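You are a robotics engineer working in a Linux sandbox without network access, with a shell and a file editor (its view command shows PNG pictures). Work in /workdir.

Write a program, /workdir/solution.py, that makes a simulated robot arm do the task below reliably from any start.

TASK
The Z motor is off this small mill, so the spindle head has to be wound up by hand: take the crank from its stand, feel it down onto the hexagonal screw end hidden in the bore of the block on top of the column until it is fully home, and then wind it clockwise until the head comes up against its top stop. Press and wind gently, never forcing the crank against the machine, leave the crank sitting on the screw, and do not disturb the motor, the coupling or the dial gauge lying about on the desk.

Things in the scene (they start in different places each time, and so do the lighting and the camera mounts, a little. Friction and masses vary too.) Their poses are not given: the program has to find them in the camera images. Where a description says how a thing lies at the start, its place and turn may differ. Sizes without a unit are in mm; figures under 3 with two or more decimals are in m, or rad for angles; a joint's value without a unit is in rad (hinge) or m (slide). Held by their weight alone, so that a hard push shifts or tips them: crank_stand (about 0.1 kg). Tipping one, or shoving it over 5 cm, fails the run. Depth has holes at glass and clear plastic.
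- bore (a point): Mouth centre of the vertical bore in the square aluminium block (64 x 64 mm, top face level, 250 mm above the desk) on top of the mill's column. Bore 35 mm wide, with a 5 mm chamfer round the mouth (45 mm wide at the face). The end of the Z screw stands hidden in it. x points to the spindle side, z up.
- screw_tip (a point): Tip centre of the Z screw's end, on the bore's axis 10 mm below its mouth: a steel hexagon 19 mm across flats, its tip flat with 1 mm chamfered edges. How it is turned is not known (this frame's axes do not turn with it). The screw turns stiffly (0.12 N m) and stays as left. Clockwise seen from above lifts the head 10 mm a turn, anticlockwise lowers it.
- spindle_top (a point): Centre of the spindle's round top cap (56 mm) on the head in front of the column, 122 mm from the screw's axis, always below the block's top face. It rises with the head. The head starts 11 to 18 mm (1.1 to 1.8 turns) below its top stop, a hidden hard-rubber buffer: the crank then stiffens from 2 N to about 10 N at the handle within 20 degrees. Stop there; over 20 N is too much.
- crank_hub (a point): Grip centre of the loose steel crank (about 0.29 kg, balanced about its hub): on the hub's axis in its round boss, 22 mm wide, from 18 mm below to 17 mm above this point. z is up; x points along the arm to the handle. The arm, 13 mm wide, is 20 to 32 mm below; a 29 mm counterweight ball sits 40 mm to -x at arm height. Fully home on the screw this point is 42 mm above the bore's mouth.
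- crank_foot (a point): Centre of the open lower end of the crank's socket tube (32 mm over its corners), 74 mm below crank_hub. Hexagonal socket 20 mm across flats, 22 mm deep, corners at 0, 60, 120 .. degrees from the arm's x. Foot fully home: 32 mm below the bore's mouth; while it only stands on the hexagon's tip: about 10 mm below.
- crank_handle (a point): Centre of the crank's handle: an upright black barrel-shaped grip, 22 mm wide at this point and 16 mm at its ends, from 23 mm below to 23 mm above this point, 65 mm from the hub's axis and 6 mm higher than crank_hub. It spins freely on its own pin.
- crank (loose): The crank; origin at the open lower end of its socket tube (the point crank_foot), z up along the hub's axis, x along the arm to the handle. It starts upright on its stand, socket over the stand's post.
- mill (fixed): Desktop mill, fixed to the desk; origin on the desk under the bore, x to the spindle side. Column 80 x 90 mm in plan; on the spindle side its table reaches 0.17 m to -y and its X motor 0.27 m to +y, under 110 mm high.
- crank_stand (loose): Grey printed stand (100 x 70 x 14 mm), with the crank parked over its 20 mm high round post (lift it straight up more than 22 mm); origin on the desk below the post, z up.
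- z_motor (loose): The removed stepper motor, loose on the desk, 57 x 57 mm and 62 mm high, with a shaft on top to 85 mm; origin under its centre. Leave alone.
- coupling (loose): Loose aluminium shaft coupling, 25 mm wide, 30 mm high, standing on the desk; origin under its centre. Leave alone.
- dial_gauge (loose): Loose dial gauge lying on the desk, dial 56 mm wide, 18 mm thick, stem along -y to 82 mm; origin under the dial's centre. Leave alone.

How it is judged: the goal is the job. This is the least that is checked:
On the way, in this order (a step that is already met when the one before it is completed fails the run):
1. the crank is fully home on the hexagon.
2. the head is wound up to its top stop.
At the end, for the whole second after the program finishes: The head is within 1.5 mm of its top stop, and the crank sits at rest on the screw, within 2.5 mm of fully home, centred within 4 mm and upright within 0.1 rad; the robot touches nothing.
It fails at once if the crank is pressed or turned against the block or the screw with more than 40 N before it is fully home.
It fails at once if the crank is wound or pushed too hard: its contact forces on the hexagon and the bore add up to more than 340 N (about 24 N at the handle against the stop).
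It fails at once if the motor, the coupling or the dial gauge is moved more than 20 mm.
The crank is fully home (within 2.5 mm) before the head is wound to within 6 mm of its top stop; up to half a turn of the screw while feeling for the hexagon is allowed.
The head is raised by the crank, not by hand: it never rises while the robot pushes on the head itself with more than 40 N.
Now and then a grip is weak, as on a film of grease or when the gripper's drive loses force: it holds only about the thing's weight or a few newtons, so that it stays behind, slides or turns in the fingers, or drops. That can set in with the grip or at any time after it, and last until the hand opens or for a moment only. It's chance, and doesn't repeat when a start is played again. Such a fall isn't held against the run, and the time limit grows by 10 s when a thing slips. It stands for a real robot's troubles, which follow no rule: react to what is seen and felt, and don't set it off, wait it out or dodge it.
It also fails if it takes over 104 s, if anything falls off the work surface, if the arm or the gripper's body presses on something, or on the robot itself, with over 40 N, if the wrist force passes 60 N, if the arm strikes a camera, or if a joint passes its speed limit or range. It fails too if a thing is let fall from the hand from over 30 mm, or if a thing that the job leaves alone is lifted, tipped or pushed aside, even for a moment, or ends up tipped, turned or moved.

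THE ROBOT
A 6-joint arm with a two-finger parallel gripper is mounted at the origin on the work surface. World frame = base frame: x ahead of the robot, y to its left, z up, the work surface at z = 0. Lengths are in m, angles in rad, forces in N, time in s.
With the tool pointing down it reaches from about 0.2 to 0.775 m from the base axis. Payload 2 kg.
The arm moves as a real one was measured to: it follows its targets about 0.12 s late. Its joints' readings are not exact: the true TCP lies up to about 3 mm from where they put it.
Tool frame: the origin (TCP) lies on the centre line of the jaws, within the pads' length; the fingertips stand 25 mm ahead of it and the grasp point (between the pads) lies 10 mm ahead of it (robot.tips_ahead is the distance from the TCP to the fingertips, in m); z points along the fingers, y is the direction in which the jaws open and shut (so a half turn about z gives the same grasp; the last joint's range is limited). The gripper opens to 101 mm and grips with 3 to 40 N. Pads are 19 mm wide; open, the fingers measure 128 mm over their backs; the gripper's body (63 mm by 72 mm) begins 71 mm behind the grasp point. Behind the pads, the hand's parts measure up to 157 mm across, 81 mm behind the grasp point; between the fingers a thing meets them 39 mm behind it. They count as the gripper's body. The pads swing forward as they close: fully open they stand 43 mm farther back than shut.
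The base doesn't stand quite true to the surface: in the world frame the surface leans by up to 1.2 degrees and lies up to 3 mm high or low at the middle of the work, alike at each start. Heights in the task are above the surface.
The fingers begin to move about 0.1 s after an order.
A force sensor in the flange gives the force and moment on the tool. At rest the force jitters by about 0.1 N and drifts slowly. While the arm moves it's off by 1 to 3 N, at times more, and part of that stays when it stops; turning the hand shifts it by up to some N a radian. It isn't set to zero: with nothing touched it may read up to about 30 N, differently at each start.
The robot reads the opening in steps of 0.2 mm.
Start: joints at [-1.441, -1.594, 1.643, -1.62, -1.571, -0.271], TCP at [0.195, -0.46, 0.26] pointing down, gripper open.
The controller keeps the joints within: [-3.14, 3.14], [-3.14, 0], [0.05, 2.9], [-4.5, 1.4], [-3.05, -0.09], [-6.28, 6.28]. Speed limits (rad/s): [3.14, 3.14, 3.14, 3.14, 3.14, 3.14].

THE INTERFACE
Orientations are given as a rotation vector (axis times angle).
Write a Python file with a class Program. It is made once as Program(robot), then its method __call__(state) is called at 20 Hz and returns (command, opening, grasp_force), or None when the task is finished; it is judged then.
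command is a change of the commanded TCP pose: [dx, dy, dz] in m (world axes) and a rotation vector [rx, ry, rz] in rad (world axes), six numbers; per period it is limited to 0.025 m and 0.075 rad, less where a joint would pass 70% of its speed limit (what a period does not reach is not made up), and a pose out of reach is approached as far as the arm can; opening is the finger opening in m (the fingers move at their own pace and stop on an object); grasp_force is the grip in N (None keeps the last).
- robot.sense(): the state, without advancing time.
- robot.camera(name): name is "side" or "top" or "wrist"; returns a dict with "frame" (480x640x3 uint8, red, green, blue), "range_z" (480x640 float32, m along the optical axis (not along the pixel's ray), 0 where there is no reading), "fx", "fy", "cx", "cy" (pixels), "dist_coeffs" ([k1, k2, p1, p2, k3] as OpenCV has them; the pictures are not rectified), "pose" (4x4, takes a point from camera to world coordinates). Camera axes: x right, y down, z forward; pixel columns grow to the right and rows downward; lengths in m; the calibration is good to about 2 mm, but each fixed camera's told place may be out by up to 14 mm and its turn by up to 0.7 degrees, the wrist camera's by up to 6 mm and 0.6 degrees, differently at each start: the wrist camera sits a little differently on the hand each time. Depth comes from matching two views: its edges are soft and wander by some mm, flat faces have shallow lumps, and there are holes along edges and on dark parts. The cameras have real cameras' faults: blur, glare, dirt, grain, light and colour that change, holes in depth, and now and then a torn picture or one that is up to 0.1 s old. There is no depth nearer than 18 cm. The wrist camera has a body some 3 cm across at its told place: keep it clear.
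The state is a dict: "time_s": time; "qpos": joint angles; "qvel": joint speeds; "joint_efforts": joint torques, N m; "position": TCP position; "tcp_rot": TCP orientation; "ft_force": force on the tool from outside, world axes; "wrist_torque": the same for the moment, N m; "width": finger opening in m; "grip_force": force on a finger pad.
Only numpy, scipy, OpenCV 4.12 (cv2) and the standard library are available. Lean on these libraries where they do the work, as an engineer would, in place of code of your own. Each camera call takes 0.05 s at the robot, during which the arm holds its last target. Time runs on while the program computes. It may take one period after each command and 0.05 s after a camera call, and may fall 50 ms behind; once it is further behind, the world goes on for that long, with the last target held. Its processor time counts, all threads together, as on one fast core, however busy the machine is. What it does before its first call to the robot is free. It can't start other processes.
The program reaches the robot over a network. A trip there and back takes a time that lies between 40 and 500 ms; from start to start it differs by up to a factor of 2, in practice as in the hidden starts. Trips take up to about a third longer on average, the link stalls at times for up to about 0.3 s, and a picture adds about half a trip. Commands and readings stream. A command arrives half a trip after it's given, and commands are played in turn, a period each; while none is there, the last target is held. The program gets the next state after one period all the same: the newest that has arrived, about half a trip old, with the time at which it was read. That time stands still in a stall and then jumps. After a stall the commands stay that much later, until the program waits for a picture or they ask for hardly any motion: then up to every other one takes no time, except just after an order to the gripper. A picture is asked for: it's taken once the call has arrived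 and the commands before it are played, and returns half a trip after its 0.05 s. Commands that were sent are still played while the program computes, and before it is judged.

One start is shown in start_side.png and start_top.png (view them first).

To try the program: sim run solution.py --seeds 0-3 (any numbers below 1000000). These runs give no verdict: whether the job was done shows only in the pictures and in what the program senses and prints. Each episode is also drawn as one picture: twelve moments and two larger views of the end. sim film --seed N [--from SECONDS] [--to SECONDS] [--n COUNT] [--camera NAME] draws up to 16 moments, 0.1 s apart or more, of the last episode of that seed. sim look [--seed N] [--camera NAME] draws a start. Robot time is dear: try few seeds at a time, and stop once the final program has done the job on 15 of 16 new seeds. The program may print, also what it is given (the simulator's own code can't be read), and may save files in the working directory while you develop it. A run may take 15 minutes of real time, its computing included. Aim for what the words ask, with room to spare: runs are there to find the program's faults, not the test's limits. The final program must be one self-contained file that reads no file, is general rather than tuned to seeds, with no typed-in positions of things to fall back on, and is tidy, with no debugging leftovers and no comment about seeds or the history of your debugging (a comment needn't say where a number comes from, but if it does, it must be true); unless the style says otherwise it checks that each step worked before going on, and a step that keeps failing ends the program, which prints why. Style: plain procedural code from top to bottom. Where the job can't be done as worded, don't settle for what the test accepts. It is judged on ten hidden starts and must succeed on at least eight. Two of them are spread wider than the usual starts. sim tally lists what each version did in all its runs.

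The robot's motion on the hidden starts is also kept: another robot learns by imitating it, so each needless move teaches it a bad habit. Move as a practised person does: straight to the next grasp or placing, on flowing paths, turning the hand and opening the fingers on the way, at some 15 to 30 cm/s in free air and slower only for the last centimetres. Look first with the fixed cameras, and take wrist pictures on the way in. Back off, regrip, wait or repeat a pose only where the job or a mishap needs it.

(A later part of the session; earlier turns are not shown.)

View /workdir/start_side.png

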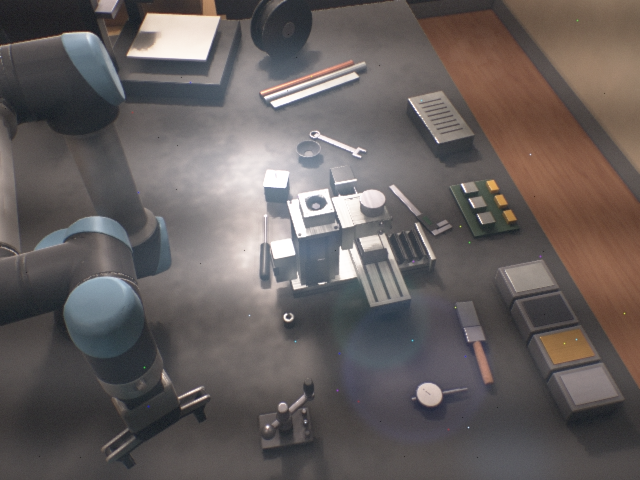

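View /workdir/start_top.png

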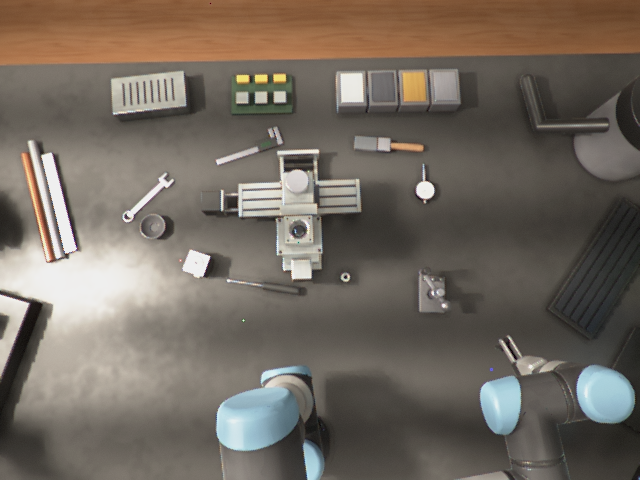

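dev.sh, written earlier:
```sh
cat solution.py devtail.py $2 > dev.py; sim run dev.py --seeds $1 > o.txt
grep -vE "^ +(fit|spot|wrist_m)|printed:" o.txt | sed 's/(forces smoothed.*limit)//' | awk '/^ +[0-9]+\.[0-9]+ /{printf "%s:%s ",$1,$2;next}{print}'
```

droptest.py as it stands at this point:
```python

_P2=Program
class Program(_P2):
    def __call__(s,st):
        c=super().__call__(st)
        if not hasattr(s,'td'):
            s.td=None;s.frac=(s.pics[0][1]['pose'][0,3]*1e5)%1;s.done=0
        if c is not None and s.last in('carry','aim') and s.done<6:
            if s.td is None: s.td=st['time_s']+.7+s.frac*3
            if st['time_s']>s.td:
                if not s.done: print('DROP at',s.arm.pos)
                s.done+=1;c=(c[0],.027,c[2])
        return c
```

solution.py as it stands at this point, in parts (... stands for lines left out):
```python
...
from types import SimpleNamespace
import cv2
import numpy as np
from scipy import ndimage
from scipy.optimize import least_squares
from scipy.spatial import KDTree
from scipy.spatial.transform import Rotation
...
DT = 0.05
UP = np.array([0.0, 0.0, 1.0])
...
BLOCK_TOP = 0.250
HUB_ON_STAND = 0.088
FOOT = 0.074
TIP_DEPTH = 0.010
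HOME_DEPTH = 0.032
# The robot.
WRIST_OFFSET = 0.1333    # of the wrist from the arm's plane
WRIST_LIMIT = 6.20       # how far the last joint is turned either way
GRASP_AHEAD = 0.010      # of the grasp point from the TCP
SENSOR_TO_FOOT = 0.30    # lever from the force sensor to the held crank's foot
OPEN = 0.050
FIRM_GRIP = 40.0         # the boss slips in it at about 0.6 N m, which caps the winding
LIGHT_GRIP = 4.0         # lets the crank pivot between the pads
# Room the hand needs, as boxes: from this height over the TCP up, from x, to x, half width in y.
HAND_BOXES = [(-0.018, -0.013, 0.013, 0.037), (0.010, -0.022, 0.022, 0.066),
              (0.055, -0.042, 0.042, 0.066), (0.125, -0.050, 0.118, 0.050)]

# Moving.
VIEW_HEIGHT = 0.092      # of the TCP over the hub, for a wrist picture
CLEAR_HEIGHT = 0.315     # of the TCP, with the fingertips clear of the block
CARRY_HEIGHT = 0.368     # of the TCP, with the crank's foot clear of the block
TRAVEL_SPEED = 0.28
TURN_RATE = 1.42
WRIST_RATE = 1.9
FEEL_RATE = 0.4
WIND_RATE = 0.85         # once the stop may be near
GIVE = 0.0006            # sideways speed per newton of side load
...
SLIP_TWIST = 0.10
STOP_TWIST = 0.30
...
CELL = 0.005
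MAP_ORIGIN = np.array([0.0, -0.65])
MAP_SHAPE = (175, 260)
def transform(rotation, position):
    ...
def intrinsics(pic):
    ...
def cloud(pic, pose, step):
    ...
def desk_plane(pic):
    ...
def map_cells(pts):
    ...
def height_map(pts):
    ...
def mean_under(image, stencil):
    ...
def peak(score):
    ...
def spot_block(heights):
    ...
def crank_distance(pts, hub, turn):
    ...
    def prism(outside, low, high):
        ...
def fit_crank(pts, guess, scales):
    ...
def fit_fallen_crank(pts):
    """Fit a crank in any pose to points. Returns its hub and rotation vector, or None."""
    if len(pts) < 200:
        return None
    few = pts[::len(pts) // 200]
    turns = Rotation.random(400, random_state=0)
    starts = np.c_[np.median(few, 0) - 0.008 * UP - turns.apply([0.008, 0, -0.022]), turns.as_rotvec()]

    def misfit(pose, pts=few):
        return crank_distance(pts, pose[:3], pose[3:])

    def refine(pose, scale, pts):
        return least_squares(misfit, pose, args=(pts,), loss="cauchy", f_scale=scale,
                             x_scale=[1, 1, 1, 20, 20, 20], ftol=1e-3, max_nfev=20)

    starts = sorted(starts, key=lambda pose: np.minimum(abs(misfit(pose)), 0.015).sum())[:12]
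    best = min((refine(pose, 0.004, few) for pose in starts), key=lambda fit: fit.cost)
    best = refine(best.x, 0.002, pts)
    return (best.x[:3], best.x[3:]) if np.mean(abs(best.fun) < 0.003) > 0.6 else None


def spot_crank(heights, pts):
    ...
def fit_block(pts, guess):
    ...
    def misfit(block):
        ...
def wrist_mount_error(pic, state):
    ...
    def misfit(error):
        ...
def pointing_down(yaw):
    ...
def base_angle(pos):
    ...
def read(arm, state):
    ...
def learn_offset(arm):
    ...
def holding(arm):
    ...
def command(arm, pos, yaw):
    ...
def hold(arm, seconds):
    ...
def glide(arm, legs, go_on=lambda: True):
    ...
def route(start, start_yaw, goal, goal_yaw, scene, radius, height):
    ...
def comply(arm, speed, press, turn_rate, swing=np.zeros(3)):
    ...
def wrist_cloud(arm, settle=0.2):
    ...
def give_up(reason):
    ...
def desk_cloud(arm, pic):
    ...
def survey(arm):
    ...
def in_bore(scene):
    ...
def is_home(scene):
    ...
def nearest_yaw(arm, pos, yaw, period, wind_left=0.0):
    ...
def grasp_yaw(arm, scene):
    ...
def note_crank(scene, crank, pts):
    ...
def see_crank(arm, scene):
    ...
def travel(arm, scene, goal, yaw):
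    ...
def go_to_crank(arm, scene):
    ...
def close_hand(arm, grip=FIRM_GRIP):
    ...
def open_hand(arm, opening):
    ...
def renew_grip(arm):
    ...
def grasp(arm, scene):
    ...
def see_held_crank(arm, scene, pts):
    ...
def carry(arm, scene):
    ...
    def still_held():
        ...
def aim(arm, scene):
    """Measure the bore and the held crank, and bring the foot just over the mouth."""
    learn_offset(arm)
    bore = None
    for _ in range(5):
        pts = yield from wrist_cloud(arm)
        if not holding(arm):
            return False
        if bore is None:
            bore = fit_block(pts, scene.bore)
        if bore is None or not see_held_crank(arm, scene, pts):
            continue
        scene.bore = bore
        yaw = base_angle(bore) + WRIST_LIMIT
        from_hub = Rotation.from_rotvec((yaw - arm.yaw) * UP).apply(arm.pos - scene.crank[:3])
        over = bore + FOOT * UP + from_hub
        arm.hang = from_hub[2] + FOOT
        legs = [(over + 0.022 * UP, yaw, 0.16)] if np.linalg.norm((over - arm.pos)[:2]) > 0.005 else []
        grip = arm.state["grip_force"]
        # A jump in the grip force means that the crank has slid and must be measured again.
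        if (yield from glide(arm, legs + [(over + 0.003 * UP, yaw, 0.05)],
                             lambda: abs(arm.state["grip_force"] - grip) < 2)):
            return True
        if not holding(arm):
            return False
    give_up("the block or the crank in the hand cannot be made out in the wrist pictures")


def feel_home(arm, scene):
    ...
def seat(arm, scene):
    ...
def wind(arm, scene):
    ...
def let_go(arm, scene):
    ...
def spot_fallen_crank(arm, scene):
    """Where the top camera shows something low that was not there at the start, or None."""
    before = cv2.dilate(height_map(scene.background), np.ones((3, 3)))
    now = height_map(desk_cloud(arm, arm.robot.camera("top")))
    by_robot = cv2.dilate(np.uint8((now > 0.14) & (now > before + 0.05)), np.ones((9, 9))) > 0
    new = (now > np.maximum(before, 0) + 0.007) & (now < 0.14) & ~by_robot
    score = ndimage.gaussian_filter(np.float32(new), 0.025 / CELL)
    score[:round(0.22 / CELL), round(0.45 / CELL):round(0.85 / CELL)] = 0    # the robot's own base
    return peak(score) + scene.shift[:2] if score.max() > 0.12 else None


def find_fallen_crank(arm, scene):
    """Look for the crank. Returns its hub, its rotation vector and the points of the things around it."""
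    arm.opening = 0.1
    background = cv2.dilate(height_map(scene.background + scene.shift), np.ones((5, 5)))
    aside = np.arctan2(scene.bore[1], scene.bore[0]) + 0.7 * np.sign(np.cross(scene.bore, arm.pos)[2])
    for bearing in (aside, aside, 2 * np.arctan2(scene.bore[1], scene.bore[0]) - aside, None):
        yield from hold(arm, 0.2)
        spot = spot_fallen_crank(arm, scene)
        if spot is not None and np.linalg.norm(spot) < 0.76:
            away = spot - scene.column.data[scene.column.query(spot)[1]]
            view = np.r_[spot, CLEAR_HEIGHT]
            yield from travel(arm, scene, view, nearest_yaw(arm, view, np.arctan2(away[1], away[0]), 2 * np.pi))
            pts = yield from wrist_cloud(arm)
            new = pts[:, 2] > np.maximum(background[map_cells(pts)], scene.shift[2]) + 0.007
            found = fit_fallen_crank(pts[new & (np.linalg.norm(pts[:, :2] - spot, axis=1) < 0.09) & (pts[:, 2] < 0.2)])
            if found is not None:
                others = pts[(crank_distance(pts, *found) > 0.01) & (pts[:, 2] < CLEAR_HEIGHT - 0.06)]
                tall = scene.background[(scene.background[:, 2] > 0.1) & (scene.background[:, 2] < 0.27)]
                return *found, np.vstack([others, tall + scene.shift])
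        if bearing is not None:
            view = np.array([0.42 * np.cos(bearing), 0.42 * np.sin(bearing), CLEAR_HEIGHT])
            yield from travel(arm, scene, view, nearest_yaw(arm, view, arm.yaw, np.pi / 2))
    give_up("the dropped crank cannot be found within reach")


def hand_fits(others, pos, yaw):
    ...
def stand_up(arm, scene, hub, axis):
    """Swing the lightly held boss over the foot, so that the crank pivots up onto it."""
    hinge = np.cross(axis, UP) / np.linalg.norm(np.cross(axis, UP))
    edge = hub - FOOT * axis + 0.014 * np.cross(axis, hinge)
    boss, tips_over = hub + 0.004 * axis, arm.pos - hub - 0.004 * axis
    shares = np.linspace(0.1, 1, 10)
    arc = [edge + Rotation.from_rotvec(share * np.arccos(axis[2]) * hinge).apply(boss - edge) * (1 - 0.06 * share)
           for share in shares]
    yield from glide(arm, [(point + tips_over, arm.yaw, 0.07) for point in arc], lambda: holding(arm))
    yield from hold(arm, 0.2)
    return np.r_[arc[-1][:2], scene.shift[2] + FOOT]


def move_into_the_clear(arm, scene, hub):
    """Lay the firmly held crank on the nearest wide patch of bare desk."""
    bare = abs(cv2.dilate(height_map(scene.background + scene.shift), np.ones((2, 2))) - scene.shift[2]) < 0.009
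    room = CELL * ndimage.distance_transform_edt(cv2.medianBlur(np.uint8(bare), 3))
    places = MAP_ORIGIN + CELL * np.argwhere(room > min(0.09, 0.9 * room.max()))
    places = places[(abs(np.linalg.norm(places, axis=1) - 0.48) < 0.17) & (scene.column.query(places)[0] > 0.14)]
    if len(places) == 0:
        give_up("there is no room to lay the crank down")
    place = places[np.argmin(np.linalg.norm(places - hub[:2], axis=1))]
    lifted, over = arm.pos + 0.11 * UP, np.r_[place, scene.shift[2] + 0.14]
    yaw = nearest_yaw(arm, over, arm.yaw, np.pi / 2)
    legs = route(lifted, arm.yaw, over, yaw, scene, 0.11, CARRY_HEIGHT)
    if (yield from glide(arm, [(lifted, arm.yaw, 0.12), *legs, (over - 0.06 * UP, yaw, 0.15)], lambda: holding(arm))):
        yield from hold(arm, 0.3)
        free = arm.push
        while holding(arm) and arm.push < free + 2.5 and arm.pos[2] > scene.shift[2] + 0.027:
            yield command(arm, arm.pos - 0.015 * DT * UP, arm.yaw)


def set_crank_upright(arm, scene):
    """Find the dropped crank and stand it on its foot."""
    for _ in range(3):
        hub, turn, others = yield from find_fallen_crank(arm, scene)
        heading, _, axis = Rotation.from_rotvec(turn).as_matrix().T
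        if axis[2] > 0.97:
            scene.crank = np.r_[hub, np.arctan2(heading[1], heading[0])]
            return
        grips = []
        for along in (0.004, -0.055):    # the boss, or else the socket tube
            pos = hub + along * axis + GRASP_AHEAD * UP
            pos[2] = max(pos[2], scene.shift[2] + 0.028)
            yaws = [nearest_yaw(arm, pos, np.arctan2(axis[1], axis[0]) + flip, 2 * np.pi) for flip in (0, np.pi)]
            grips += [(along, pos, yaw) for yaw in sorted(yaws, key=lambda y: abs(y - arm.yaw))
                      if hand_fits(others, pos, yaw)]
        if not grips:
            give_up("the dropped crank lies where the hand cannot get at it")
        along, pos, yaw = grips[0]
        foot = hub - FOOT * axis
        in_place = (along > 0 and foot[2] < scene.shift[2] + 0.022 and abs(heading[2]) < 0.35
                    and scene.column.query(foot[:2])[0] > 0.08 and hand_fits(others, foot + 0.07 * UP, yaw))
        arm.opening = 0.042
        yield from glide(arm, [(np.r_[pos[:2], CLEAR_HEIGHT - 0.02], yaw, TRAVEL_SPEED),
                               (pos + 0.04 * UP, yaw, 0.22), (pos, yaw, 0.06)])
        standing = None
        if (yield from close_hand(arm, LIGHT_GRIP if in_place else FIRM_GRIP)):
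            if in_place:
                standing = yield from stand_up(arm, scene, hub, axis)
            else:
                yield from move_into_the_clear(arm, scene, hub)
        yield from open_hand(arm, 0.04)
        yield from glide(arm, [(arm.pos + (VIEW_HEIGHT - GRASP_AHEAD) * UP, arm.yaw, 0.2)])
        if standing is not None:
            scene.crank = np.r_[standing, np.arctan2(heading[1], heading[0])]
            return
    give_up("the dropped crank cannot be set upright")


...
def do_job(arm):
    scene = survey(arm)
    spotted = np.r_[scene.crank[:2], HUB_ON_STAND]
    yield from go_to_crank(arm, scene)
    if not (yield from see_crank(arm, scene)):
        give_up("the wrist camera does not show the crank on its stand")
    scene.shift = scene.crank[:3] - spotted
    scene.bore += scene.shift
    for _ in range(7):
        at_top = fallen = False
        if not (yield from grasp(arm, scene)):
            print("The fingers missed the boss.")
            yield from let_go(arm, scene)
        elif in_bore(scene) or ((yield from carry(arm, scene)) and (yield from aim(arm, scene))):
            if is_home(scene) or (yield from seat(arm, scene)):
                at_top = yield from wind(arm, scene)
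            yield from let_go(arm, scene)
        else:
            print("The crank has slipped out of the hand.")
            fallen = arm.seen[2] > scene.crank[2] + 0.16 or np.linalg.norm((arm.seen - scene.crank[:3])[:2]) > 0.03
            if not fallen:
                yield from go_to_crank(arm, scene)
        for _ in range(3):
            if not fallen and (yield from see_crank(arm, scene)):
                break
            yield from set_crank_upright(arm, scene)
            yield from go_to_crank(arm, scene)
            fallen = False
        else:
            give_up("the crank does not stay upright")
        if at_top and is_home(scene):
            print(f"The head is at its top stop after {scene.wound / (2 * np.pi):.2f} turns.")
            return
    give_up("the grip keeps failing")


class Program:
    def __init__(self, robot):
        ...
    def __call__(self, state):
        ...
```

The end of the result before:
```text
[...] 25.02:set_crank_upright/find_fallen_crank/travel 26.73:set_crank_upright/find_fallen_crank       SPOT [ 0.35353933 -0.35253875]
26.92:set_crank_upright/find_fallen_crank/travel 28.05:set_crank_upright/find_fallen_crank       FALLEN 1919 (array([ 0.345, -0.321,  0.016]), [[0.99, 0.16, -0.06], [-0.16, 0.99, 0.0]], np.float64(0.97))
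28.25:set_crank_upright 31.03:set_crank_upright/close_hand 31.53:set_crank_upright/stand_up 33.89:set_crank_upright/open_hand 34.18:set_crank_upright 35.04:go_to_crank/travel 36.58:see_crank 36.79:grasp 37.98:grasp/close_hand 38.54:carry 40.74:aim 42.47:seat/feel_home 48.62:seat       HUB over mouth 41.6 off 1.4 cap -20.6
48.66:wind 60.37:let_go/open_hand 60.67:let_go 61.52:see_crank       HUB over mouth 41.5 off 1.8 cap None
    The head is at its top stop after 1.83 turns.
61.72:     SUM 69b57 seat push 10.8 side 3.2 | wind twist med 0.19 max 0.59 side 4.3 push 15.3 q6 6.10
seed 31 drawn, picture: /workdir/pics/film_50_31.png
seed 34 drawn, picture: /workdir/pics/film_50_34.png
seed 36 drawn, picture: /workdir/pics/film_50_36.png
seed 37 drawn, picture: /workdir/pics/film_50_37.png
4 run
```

```bash
cd /workdir; sim film --seed 31 --from 17.5 --to 21.5 --n 12 --camera wrist; sim film --seed 34 --from 8.5 --to 29.5 --n 16 --camera side; python3 - <<'E'
import pickle,numpy as np
np.set_printoptions(suppress=True,linewidth=220,precision=2)
for i,a,b in (('ed081',17.4,20.7),('ed081',41,43.8),('8cda6',9.2,11.5),('8cda6',17.8,19.5)):
    log,pics=pickle.load(open(f'data/r_{i}.pkl','rb'))
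    for l in log[::4]:
        if a<l[1]<b: print(l[0][-12:],l[1],l[4]*1e3,l[5],round(l[7]*1e3,1),round(l[8],1))
    print()
E
```

```text
picture: /workdir/pics/part_0_31.png
picture: /workdir/pics/part_1_34.png
rank_upright 17.4083 [575.74 260.7   34.59] [-0.36 -0.24  1.02] 41.9 0.0
t/close_hand 17.6083 [575.72 260.71  30.59] [-0.29 -0.29  0.55] 41.9 0.0
t/close_hand 17.8083 [575.77 260.72  30.29] [-0.29 -0.25  0.61] 27.4 0.0
ght/stand_up 18.0083 [575.83 260.69  30.36] [-0.32 -0.49  1.41] 21.6 5.8
ght/stand_up 18.2083 [575.85 260.64  30.48] [ 0.15 -0.25  0.11] 21.6 5.7
ght/stand_up 18.4167 [575.46 259.3   33.89] [-0.1   0.34 -2.17] 21.6 5.7
ght/stand_up 18.6083 [575.2  254.99  43.85] [-0.3   0.37 -2.53] 21.6 5.9
ght/stand_up 18.8167 [574.7  247.55  56.11] [-0.33  0.4  -1.92] 21.6 6.1
ght/stand_up 19.0083 [574.08 238.78  66.09] [-0.31  0.4  -1.74] 21.6 6.3
ght/stand_up 19.2083 [573.29 227.93  74.71] [-0.27  0.32 -1.41] 21.6 6.6
ght/stand_up 19.4083 [572.38 215.63  81.15] [-0.26  0.01 -2.56] 21.6 6.7
ght/stand_up 19.6083 [571.42 202.42  85.29] [-0.25  0.02 -2.88] 21.6 6.5
ght/stand_up 19.8083 [570.43 188.71  86.95] [-0.24  0.   -3.58] 21.6 6.4
ght/stand_up 20.0083 [569.68 176.54  86.68] [-0.35  2.33  3.06] 21.8 6.1
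ght/stand_up 20.2083 [569.71 171.53  86.79] [-0.76  2.97  7.9 ] 21.8 5.7
ht/open_hand 20.4083 [569.66 171.01  86.75] [-0.78  3.26  7.95] 21.8 5.6
rank_upright 20.6083 [569.25 170.54  86.11] [-0.36 -0.3   0.87] 36.3 0.0

ght/stand_up 41.1083 [562.98 247.63  29.59] [-1.11 -0.31  1.3 ] 21.6 6.1
ght/stand_up 41.3083 [562.99 247.61  29.64] [-1.11 -0.27  0.91] 21.6 6.1
ght/stand_up 41.5083 [562.92 246.91  31.42] [-0.64 -0.1  -2.06] 21.6 5.7
ght/stand_up 41.7083 [563.47 243.77  40.36] [-0.49  0.3  -1.7 ] 21.6 5.6
ght/stand_up 41.9083 [564.57 237.8   52.51] [-0.51  0.34 -1.74] 21.6 5.6
ght/stand_up 42.1167 [566.02 229.27  64.08] [-0.44  0.37 -1.55] 21.6 5.6
ght/stand_up 42.3083 [567.65 219.71  73.19] [-0.45  0.36 -1.13] 21.6 5.5
ght/stand_up 42.5083 [569.64 208.22  80.73] [-0.52  0.62 -1.05] 21.6 5.1
ght/stand_up 42.7083 [571.88 195.68  86.16] [-0.79  1.7   1.1 ] 21.6 4.8
ght/stand_up 42.9083 [574.44 182.52  89.5 ] [-1.29  2.92  6.75] 21.6 5.6
ght/stand_up 43.1167 [576.88 168.5   89.93] [-1.19  1.44  7.75] 21.6 5.7
ght/stand_up 43.3083 [578.3  159.98  89.16] [-1.02  0.45  6.88] 21.6 5.7
ht/open_hand 43.5083 [578.61 158.06  88.89] [-1.09  0.54  7.21] 21.6 5.6
ht/open_hand 43.7083 [578.56 157.93  88.79] [-0.24 -0.31  0.82] 23.7 0.0

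carry 9.3583 [454.86 -52.65 367.81] [0.11 0.57 2.98] 20.6 35.2
aim 9.5583 [449.51 -15.05 367.98] [-0.21  0.71  0.88] 20.6 35.2
aim 9.9667 [448.21  -5.96 368.  ] [-0.09 -0.07  2.28] 27.0 0.0
aim 10.1667 [448.66  -5.59 367.92] [-0.17 -0.15  2.07] 27.0 0.0
aim 10.3667 [456.95   0.56 366.22] [-0.24 -0.17  0.21] 2.9 0.0
aim 10.5667 [478.23  16.57 361.54] [ 0.02  0.   -0.37] -0.0 0.0
aim 10.7667 [500.25  33.25 355.34] [ 0.24  0.18 -0.28] -0.0 0.0
aim 10.975 [509.74  40.57 346.54] [0.15 0.14 0.09] -0.0 0.0
aim 11.1667 [510.6   41.22 338.69] [ 0.    0.02 -0.03] -0.0 0.0

rank_upright 17.8667 [ 512.35 -244.64   92.31] [ 0.05 -0.04 -0.23] 41.9 0.0
rank_upright 18.075 [ 512.34 -244.63   72.92] [ 0.08  0.02 -0.65] 41.9 0.0
rank_upright 18.2667 [ 512.37 -244.65   61.07] [ 0.06 -0.03  0.58] 41.9 0.0
rank_upright 18.4667 [ 512.39 -244.64   50.47] [ 0.08 -0.06  0.19] 41.9 0.0
t/close_hand 18.6667 [ 512.32 -244.6    45.82] [ 0.05 -0.03  0.46] 41.9 0.0
t/close_hand 18.8667 [ 513.94 -245.57   46.8 ] [10.81 -4.09 15.53] 25.7 6.0
to_the_clear 19.075 [ 514.48 -246.46   48.02] [ 7.49 -6.24 21.03] 5.5 36.2
ht/open_hand 19.2667 [ 514.29 -246.31   48.17] [ 8.01 -6.56 15.42] 5.5 35.7
rank_upright 19.4667 [ 512.67 -244.97   46.68] [-0.2  -0.04 -0.48] 15.7 0.1
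```

View /workdir/pics/part_0_31.png

View /workdir/pics/part_1_34.png

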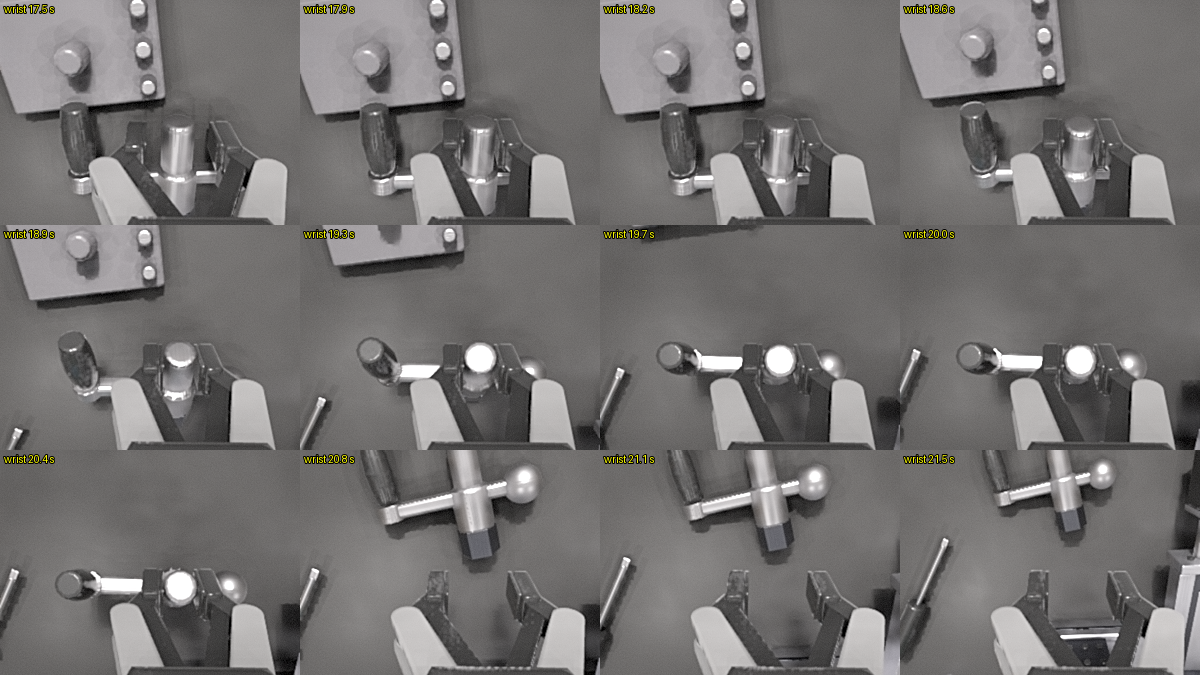

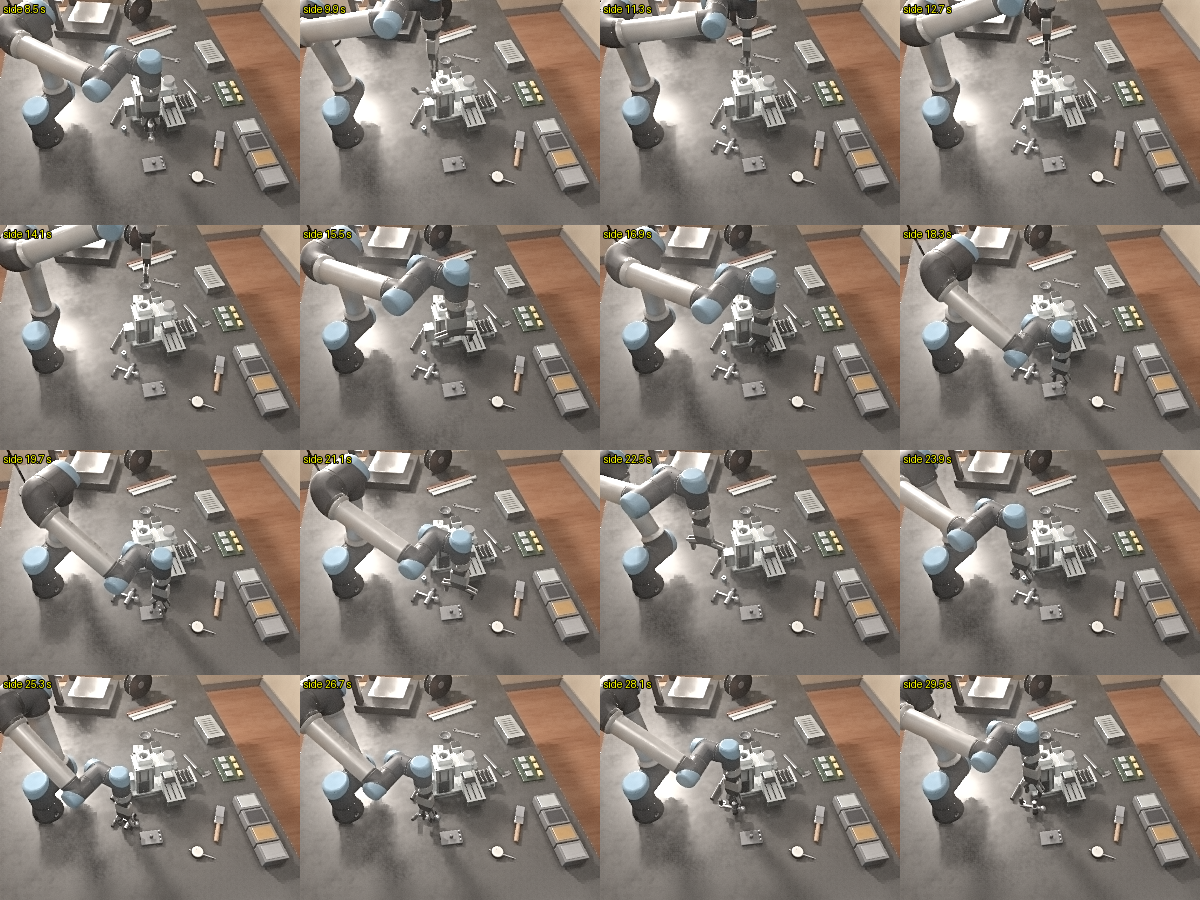

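```bash
cd /workdir; python3 - <<'E'
p=open('solution.py').read()
def rep(a,b):
    global p
    assert p.count(a)==1,a
    p=p.replace(a,b)
def between(a,b,new):
    global p
    i=p.index(a);j=p.index(b,i);p=p[:i]+new+p[j:]
rep("    if len(pts) < 200:\n        return None\n    few","    if len(pts) < 700:\n        return None\n    few")
rep("LIGHT_GRIP = 4.0 ","LIGHT_GRIP = 3.0 ")
between("    score = ndimage.gaussian_filter(np.float32(new)","def find_fallen",'''    reach = np.linalg.norm(MAP_ORIGIN + CELL * np.dstack(np.indices(MAP_SHAPE)), axis=2)
    score = ndimage.gaussian_filter(np.float32(new & (reach > 0.22) & (reach < 0.8))[1:-1, 1:-1], 0.025 / CELL)
    return peak(np.pad(score, 1)) + scene.shift[:2] if score.max() > 0.22 else None


''')
rep("""    by_robot = cv2.dilate(np.uint8((now > 0.14) & (now > before + 0.05)), np.ones((9, 9))) > 0
    new = (now > np.maximum(before, 0) + 0.007) & (now < 0.14) & ~by_robot
""","""    by_robot = cv2.dilate(np.uint8((now > 0.14) & (now > before + 0.05)), np.ones((5, 5))) > 0
    new = (now > np.maximum(before, 0) + 0.007) & (now < 0.14) & ~by_robot
""")
rep("if spot is not None and np.linalg.norm(spot) < 0.76:","if spot is not None:")
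rep("for bearing in (aside, aside, 2 * np.arctan2(scene.bore[1], scene.bore[0]) - aside, None):","for bearing in (ahead + aside, ahead - aside, None):")
rep("    aside = np.arctan2(scene.bore[1], scene.bore[0]) + 0.7 * np.sign(np.cross(scene.bore, arm.pos)[2])\n","    ahead = np.arctan2(scene.bore[1], scene.bore[0])\n    aside = np.copysign(0.8, np.cross(scene.bore, arm.pos)[2])\n")
rep("""    boss, tips_over = hub + 0.004 * axis, arm.pos - hub - 0.004 * axis
    shares = np.linspace(0.1, 1, 10)
    arc = [edge + Rotation.from_rotvec(share * np.arccos(axis[2]) * hinge).apply(boss - edge) * (1 - 0.06 * share)
           for share in shares]
    yield from glide(arm, [(point + tips_over, arm.yaw, 0.07) for point in arc], lambda: holding(arm))
    yield from hold(arm, 0.2)
    return np.r_[arc[-1][:2], scene.shift[2] + FOOT]
""","""    held = arm.pos - GRASP_AHEAD * UP
    # The arc tightens a little, to keep the foot on the desk, and goes just past upright.
    arc = [edge + Rotation.from_rotvec(share * (np.arccos(axis[2]) + 0.05) * hinge).apply(held - edge) * (1 - 0.08 * share)
           for share in np.linspace(0.1, 1, 10)]
    yield from glide(arm, [(point + GRASP_AHEAD * UP, arm.yaw, 0.07) for point in arc], lambda: holding(arm))
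    yield from hold(arm, 0.2)
    return np.r_[arc[-1][:2], scene.shift[2] + FOOT]
""")
rep("for along in (0.004, -0.055):","for along in (0.010, -0.055):")
between("    bare = abs(","    lifted, over =",'''    things = KDTree((scene.background + scene.shift)[scene.background[:, 2] > 0.012, :2][::3])
    places = np.mgrid[0.25:0.6:0.02, -0.44:0.45:0.02].reshape(2, -1).T
    places = places[abs(np.linalg.norm(places, axis=1) - 0.5) < 0.16]
    room = np.minimum(things.query(places, k=4)[0][:, -1], 0.11)
    place = places[np.argmax(8 * room - np.linalg.norm(places - hub[:2], axis=1))]
''')
rep("lambda: abs(arm.state[\"grip_force\"] - grip) < 2)","lambda: holding(arm) and abs(arm.state[\"grip_force\"] - grip) < 2)")
rep("""            fallen = arm.seen[2] > scene.crank[2] + 0.16 or np.linalg.norm((arm.seen - scene.crank[:3])[:2]) > 0.03
""","""            fallen = arm.seen[2] > scene.shift[2] + 0.22
""")
open('solution.py','w').write(p)
E
sed -i 's/c=(c\[0\],.027,c\[2\])/c=(c[0],.036,c[2])/' droptest.py
sh dev.sh 31-33,35,36,38 droptest.py | sed 's/set_crank_upright/scu/g; s/find_fallen_crank/ffc/g'
```

```text
seed 31: ran (70.82 s, 1.79 s of it while the program computed)
  peaks : {'wrist_N': 23.7, 'joint_speed': 0.53}
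0.00:go_to_crank/travel 4.78:see_crank 4.97:grasp 6.20:grasp/close_hand 6.81:carry     DROP at [0.57414258 0.13515255 0.36792992]
9.96:aim     The crank has slipped out of the hand.
10.15:scu/ffc       SPOT [0.5180769  0.32122764]
10.92:scu/ffc/travel 14.72:scu/ffc       FALLEN 248 None
14.92:scu/ffc/travel 16.36:scu/ffc       SPOT [0.5230769  0.10122764]
16.56:scu/ffc/travel 18.41:scu/ffc       FALLEN 2084 (array([0.532, 0.07 , 0.017]), [[-0.86, -0.51, -0.06], [0.51, -0.86, -0.02]], np.float64(0.98))
18.60:scu 21.28:scu/close_hand 21.73:scu/move_into_the_clear 28.98:scu/open_hand 29.29:scu 30.14:scu/ffc       SPOT None
30.33:scu/ffc/travel 32.37:scu/ffc       SPOT [0.5480769  0.14122764]
32.57:scu/ffc/travel 34.27:scu/ffc       FALLEN 2126 (array([0.559, 0.113, 0.017]), [[-0.86, -0.5, -0.05], [0.5, -0.86, -0.03]], np.float64(0.98))
34.48:scu 37.28:scu/close_hand 37.78:scu/stand_up 40.33:scu/open_hand 40.63:scu 41.48:go_to_crank/travel 43.03:see_crank 43.23:grasp 44.46:grasp/close_hand 45.07:carry 49.66:aim 51.38:seat/feel_home 57.13:seat       HUB over mouth 41.1 off 0.4 cap None
57.18:wind 67.77:let_go/open_hand 68.06:let_go 68.91:see_crank       HUB over mouth 41.4 off 0.9 cap -1.8
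    The head is at its top stop after 1.66 turns.
69.11:     SUM ed081 seat push 8.7 side 1.6 | wind twist med 0.17 max 0.54 side 2.5 push 12.6 q6 4.36
seed 32: ran (64.2 s, 2.92 s of it while the program computed)
  peaks : {'wrist_N': 24.55, 'joint_speed': 0.46}
0.00:go_to_crank/travel 4.57:see_crank 4.77:grasp 6.00:grasp/close_hand 6.60:carry     DROP at [ 0.54486718 -0.04843211  0.368     ]
9.55:aim     The crank has slipped out of the hand.
9.75:scu/ffc       SPOT None
10.28:scu/ffc/travel 12.28:scu/ffc       SPOT [ 0.40381274 -0.13327361]
12.48:scu/ffc/travel 13.92:scu/ffc       FALLEN 1973 (array([ 0.413, -0.107,  0.014]), [[0.98, -0.17, -0.06], [0.17, 0.99, -0.0]], np.float64(0.88))
14.12:scu 17.14:scu/close_hand 17.59:scu/move_into_the_clear 23.69:scu/open_hand 23.99:scu 24.84:scu/ffc       SPOT None
25.11:scu/ffc/travel 27.04:scu/ffc       SPOT [ 0.54381274 -0.13327361]
27.24:scu/ffc/travel 29.07:scu/ffc       FALLEN 1911 (array([ 0.559, -0.106,  0.013]), [[0.98, -0.17, -0.05], [0.17, 0.99, -0.02]], np.float64(0.98))
29.27:scu 32.09:scu/close_hand 32.64:scu/stand_up 33.73:scu/open_hand 34.04:scu 34.89:go_to_crank/travel 36.54:see_crank 37.09:scu/ffc       SPOT None
37.78:scu/ffc/travel 39.60:scu/ffc       SPOT [ 0.54881274 -0.13827361]
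39.80:scu/ffc/travel 41.67:scu/ffc       FALLEN 1958 (array([ 0.562, -0.106,  0.014]), [[0.98, -0.22, -0.05], [0.21, 0.98, -0.02]], np.float64(0.99))
41.88:scu 44.70:scu/close_hand 45.20:scu/stand_up 46.30:scu/open_hand 46.60:scu 47.45:go_to_crank/travel 49.10:see_crank 49.58:scu/ffc       SPOT None
50.21:scu/ffc/travel 52.02:scu/ffc       SPOT [ 0.54881274 -0.13327361]
52.22:scu/ffc/travel 54.07:scu/ffc       FALLEN 1984 (array([ 0.564, -0.107,  0.014]), [[0.96, -0.27, -0.06], [0.27, 0.96, -0.01]], np.float64(0.98))
54.27:scu 57.00:scu/close_hand 57.50:scu/stand_up 60.05:scu/open_hand 60.35:scu 61.20:go_to_crank/travel     Stopped: the crank does not stay upright.
62.75:     SUM d1757
seed 33: ran (87.73 s, 2.39 s of it while the program computed)
  peaks : {'wrist_N': 14.23, 'joint_speed': 0.56}
0.00:go_to_crank/travel 5.67:see_crank 5.88:grasp 7.12:grasp/close_hand 7.76:carry     DROP at [0.55841324 0.2183946  0.36768342]
10.07:aim     The crank has slipped out of the hand.
10.27:scu/ffc       SPOT None
10.84:scu/ffc/travel 12.96:scu/ffc       SPOT [0.50509903 0.16454291]
13.16:scu/ffc/travel 16.64:scu/ffc       FALLEN 1708 (array([0.506, 0.128, 0.015]), [[-1.0, -0.07, -0.05], [0.08, -1.0, -0.01]], np.float64(0.96))
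16.84:scu 19.97:scu/close_hand 20.42:scu/move_into_the_clear 27.56:scu/open_hand 27.87:scu 28.72:scu/ffc       SPOT None
28.92:scu/ffc/travel 30.77:scu/ffc       SPOT [0.41509903 0.16954291]
30.96:scu/ffc/travel 32.46:scu/ffc       FALLEN 2171 (array([0.415, 0.145, 0.019]), [[-0.99, -0.1, 0.08], [0.1, -0.99, 0.06]], np.float64(0.96))
32.67:scu 35.73:scu/close_hand 36.18:scu/move_into_the_clear 41.63:scu/open_hand 41.93:scu 42.78:scu/ffc       SPOT [0.40509903 0.12954291]
43.08:scu/ffc/travel 44.71:scu/ffc       FALLEN 2285 (array([0.414, 0.146, 0.019]), [[-0.99, -0.09, 0.07], [0.09, -0.99, 0.06]], np.float64(0.97))
44.91:scu 48.22:scu/close_hand 48.77:scu/stand_up 51.22:scu/open_hand 51.57:scu 52.41:go_to_crank/travel 56.17:see_crank 56.36:grasp 57.61:grasp/close_hand 58.21:carry     The crank has slipped out of the hand.
59.06:go_to_crank/travel 59.61:see_crank 59.81:grasp 62.95:grasp/close_hand 63.56:carry 66.26:aim 68.02:seat/feel_home 72.72:seat       HUB over mouth 41.8 off 0.7 cap None
72.77:wind 84.67:let_go/open_hand 84.97:let_go 85.83:see_crank       HUB over mouth 42.1 off 0.1 cap -3.0
    The head is at its top stop after 1.84 turns.
86.03:     SUM 4dadf seat push 8.2 side 1.4 | wind twist med 0.17 max 0.53 side 2.6 push 12.0 q6 5.61
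seed 35: ran (71.05 s, 1.67 s of it while the program computed)
  peaks : {'wrist_N': 21.09, 'joint_speed': 0.45}
0.00:go_to_crank/travel 4.06:see_crank 4.26:grasp 5.48:grasp/close_hand 6.03:carry     DROP at [ 0.37585214 -0.22851166  0.36490764]
8.48:aim     The crank has slipped out of the hand.
8.68:scu/ffc       SPOT None
9.18:scu/ffc/travel 11.03:scu/ffc       SPOT [ 0.482914   -0.20477206]
11.23:scu/ffc/travel 13.03:scu/ffc       FALLEN 1839 (array([ 0.466, -0.175,  0.016]), [[-0.85, -0.52, -0.06], [-0.52, 0.85, -0.02]], np.float64(0.99))
13.22:scu 16.43:scu/close_hand 16.82:scu/move_into_the_clear 24.23:scu/open_hand 24.53:scu 25.38:scu/ffc       SPOT [ 0.002914   -0.63977206]
25.68:scu/ffc/travel 28.77:scu/ffc       FALLEN 2 None
28.98:scu/ffc/travel 30.93:scu/ffc       SPOT [ 0.517914   -0.27477206]
31.13:scu/ffc/travel 32.94:scu/ffc       FALLEN 2000 (array([ 0.501, -0.252,  0.017]), [[-0.84, -0.53, -0.06], [-0.54, 0.84, -0.01]], np.float64(0.98))
33.14:scu 36.03:scu/close_hand 36.53:scu/stand_up 39.08:scu/open_hand 39.38:scu 40.23:go_to_crank/travel 43.98:see_crank 44.18:grasp 45.40:grasp/close_hand 46.01:carry 50.25:aim 51.94:seat/feel_home 58.94:seat       HUB over mouth 41.4 off 0.1 cap -16.0
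58.99:wind 68.01:let_go/open_hand 68.31:let_go 69.16:see_crank       HUB over mouth 41.7 off 2.1 cap -2.5
    The head is at its top stop after 1.46 turns.
69.36:     SUM 0f7b5 seat push 7.3 side 1.8 | wind twist med 0.17 max 0.65 side 3.0 push 11.2 q6 2.98
seed 36: ran (107.93 s, 1.6 s of it while the program computed)
  peaks : {'wrist_N': 28.74, 'joint_speed': 0.6}
0.00:go_to_crank/travel 4.29:see_crank 4.49:grasp 5.62:grasp/close_hand 6.33:carry 8.97:aim     DROP at [ 0.47370044 -0.02771533  0.36781491]
    The crank has slipped out of the hand.
9.84:scu/ffc       SPOT None
10.04:scu/ffc/travel 11.88:scu/ffc       SPOT [0.47603141 0.06698113]
11.95:scu/ffc/travel 15.95:scu/ffc       FALLEN 2158 (array([0.471, 0.108, 0.017]), [[-1.0, -0.03, -0.05], [-0.03, 1.0, 0.01]], np.float64(0.91))
16.15:scu 18.82:scu/close_hand 19.32:scu/move_into_the_clear 20.11:scu/open_hand 20.42:scu 21.27:scu/ffc       SPOT [0.47103141 0.04198113]
21.47:scu/ffc/travel 22.80:scu/ffc       FALLEN 2121 (array([0.471, 0.108, 0.018]), [[0.98, 0.0, 0.22], [-0.0, 1.0, 0.01]], np.float64(0.76))
23.00:scu 25.89:scu/close_hand 26.39:scu/move_into_the_clear 32.44:scu/open_hand 32.74:scu 33.59:scu/ffc       SPOT [ 0.00603141 -0.52801887]
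33.84:scu/ffc/travel 38.04:scu/ffc       FALLEN 0 None
38.24:scu/ffc/travel 41.83:scu/ffc       SPOT [0.47603141 0.19198113]
42.03:scu/ffc/travel 44.54:scu/ffc       FALLEN 2207 (array([0.468, 0.229, 0.018]), [[-1.0, -0.03, -0.05], [-0.03, 1.0, 0.01]], np.float64(0.97))
44.74:scu 47.42:scu/close_hand 47.92:scu/stand_up 50.42:scu/open_hand 50.72:scu 51.57:go_to_crank/travel 53.12:see_crank 53.32:grasp 54.50:grasp/close_hand 55.05:carry 60.05:aim 61.69:seat/feel_home 79.69:seat       HUB over mouth 59.6 off 1.8 cap -15.3
    The crank turns in the fingers: gripping again.
79.74:seat/renew_grip/open_hand 80.38:seat/renew_grip 80.48:seat/renew_grip/close_hand 80.98:seat/feel_home 97.83:seat       HUB over mouth 41.5 off 2.6 cap -14.2
97.88:wind 104.97:let_go/open_hand 105.27:let_go 106.12:see_crank       HUB over mouth 41.7 off 3.5 cap -3.2
    The head is at its top stop after 1.20 turns.
106.32:     SUM d7ba7 seat push 31.1 side 6.5 | wind twist med 0.17 max 0.56 side 4.6 push 15.4 q6 3.07
seed 38: ran (21.12 s, 1.02 s of it while the program computed)
  peaks : {'wrist_N': 6.0, 'joint_speed': 0.4}
0.00:go_to_crank/travel 4.57:see_crank 4.77:grasp 5.95:grasp/close_hand 6.50:carry 9.05:aim     DROP at [ 0.55771061 -0.05798959  0.34756911]
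    The crank has slipped out of the hand.
10.83:scu/ffc       SPOT None
11.03:scu/ffc/travel 13.38:scu/ffc       SPOT None
13.57:scu/ffc/travel 16.48:scu/ffc       SPOT [ 0.40207435 -0.27830393]
16.68:scu/ffc/travel 19.33:scu/ffc       FALLEN 219 None
    Stopped: the dropped crank cannot be found within reach.
19.53:     SUM 07127
seed 31 drawn, picture: /workdir/pics/film_56_31.png
seed 32 drawn, picture: /workdir/pics/film_56_32.png
seed 33 drawn, picture: /workdir/pics/film_56_33.png
seed 35 drawn, picture: /workdir/pics/film_56_35.png
seed 36 drawn, picture: /workdir/pics/film_56_36.png
seed 38 drawn, picture: /workdir/pics/film_56_38.png
6 run
```

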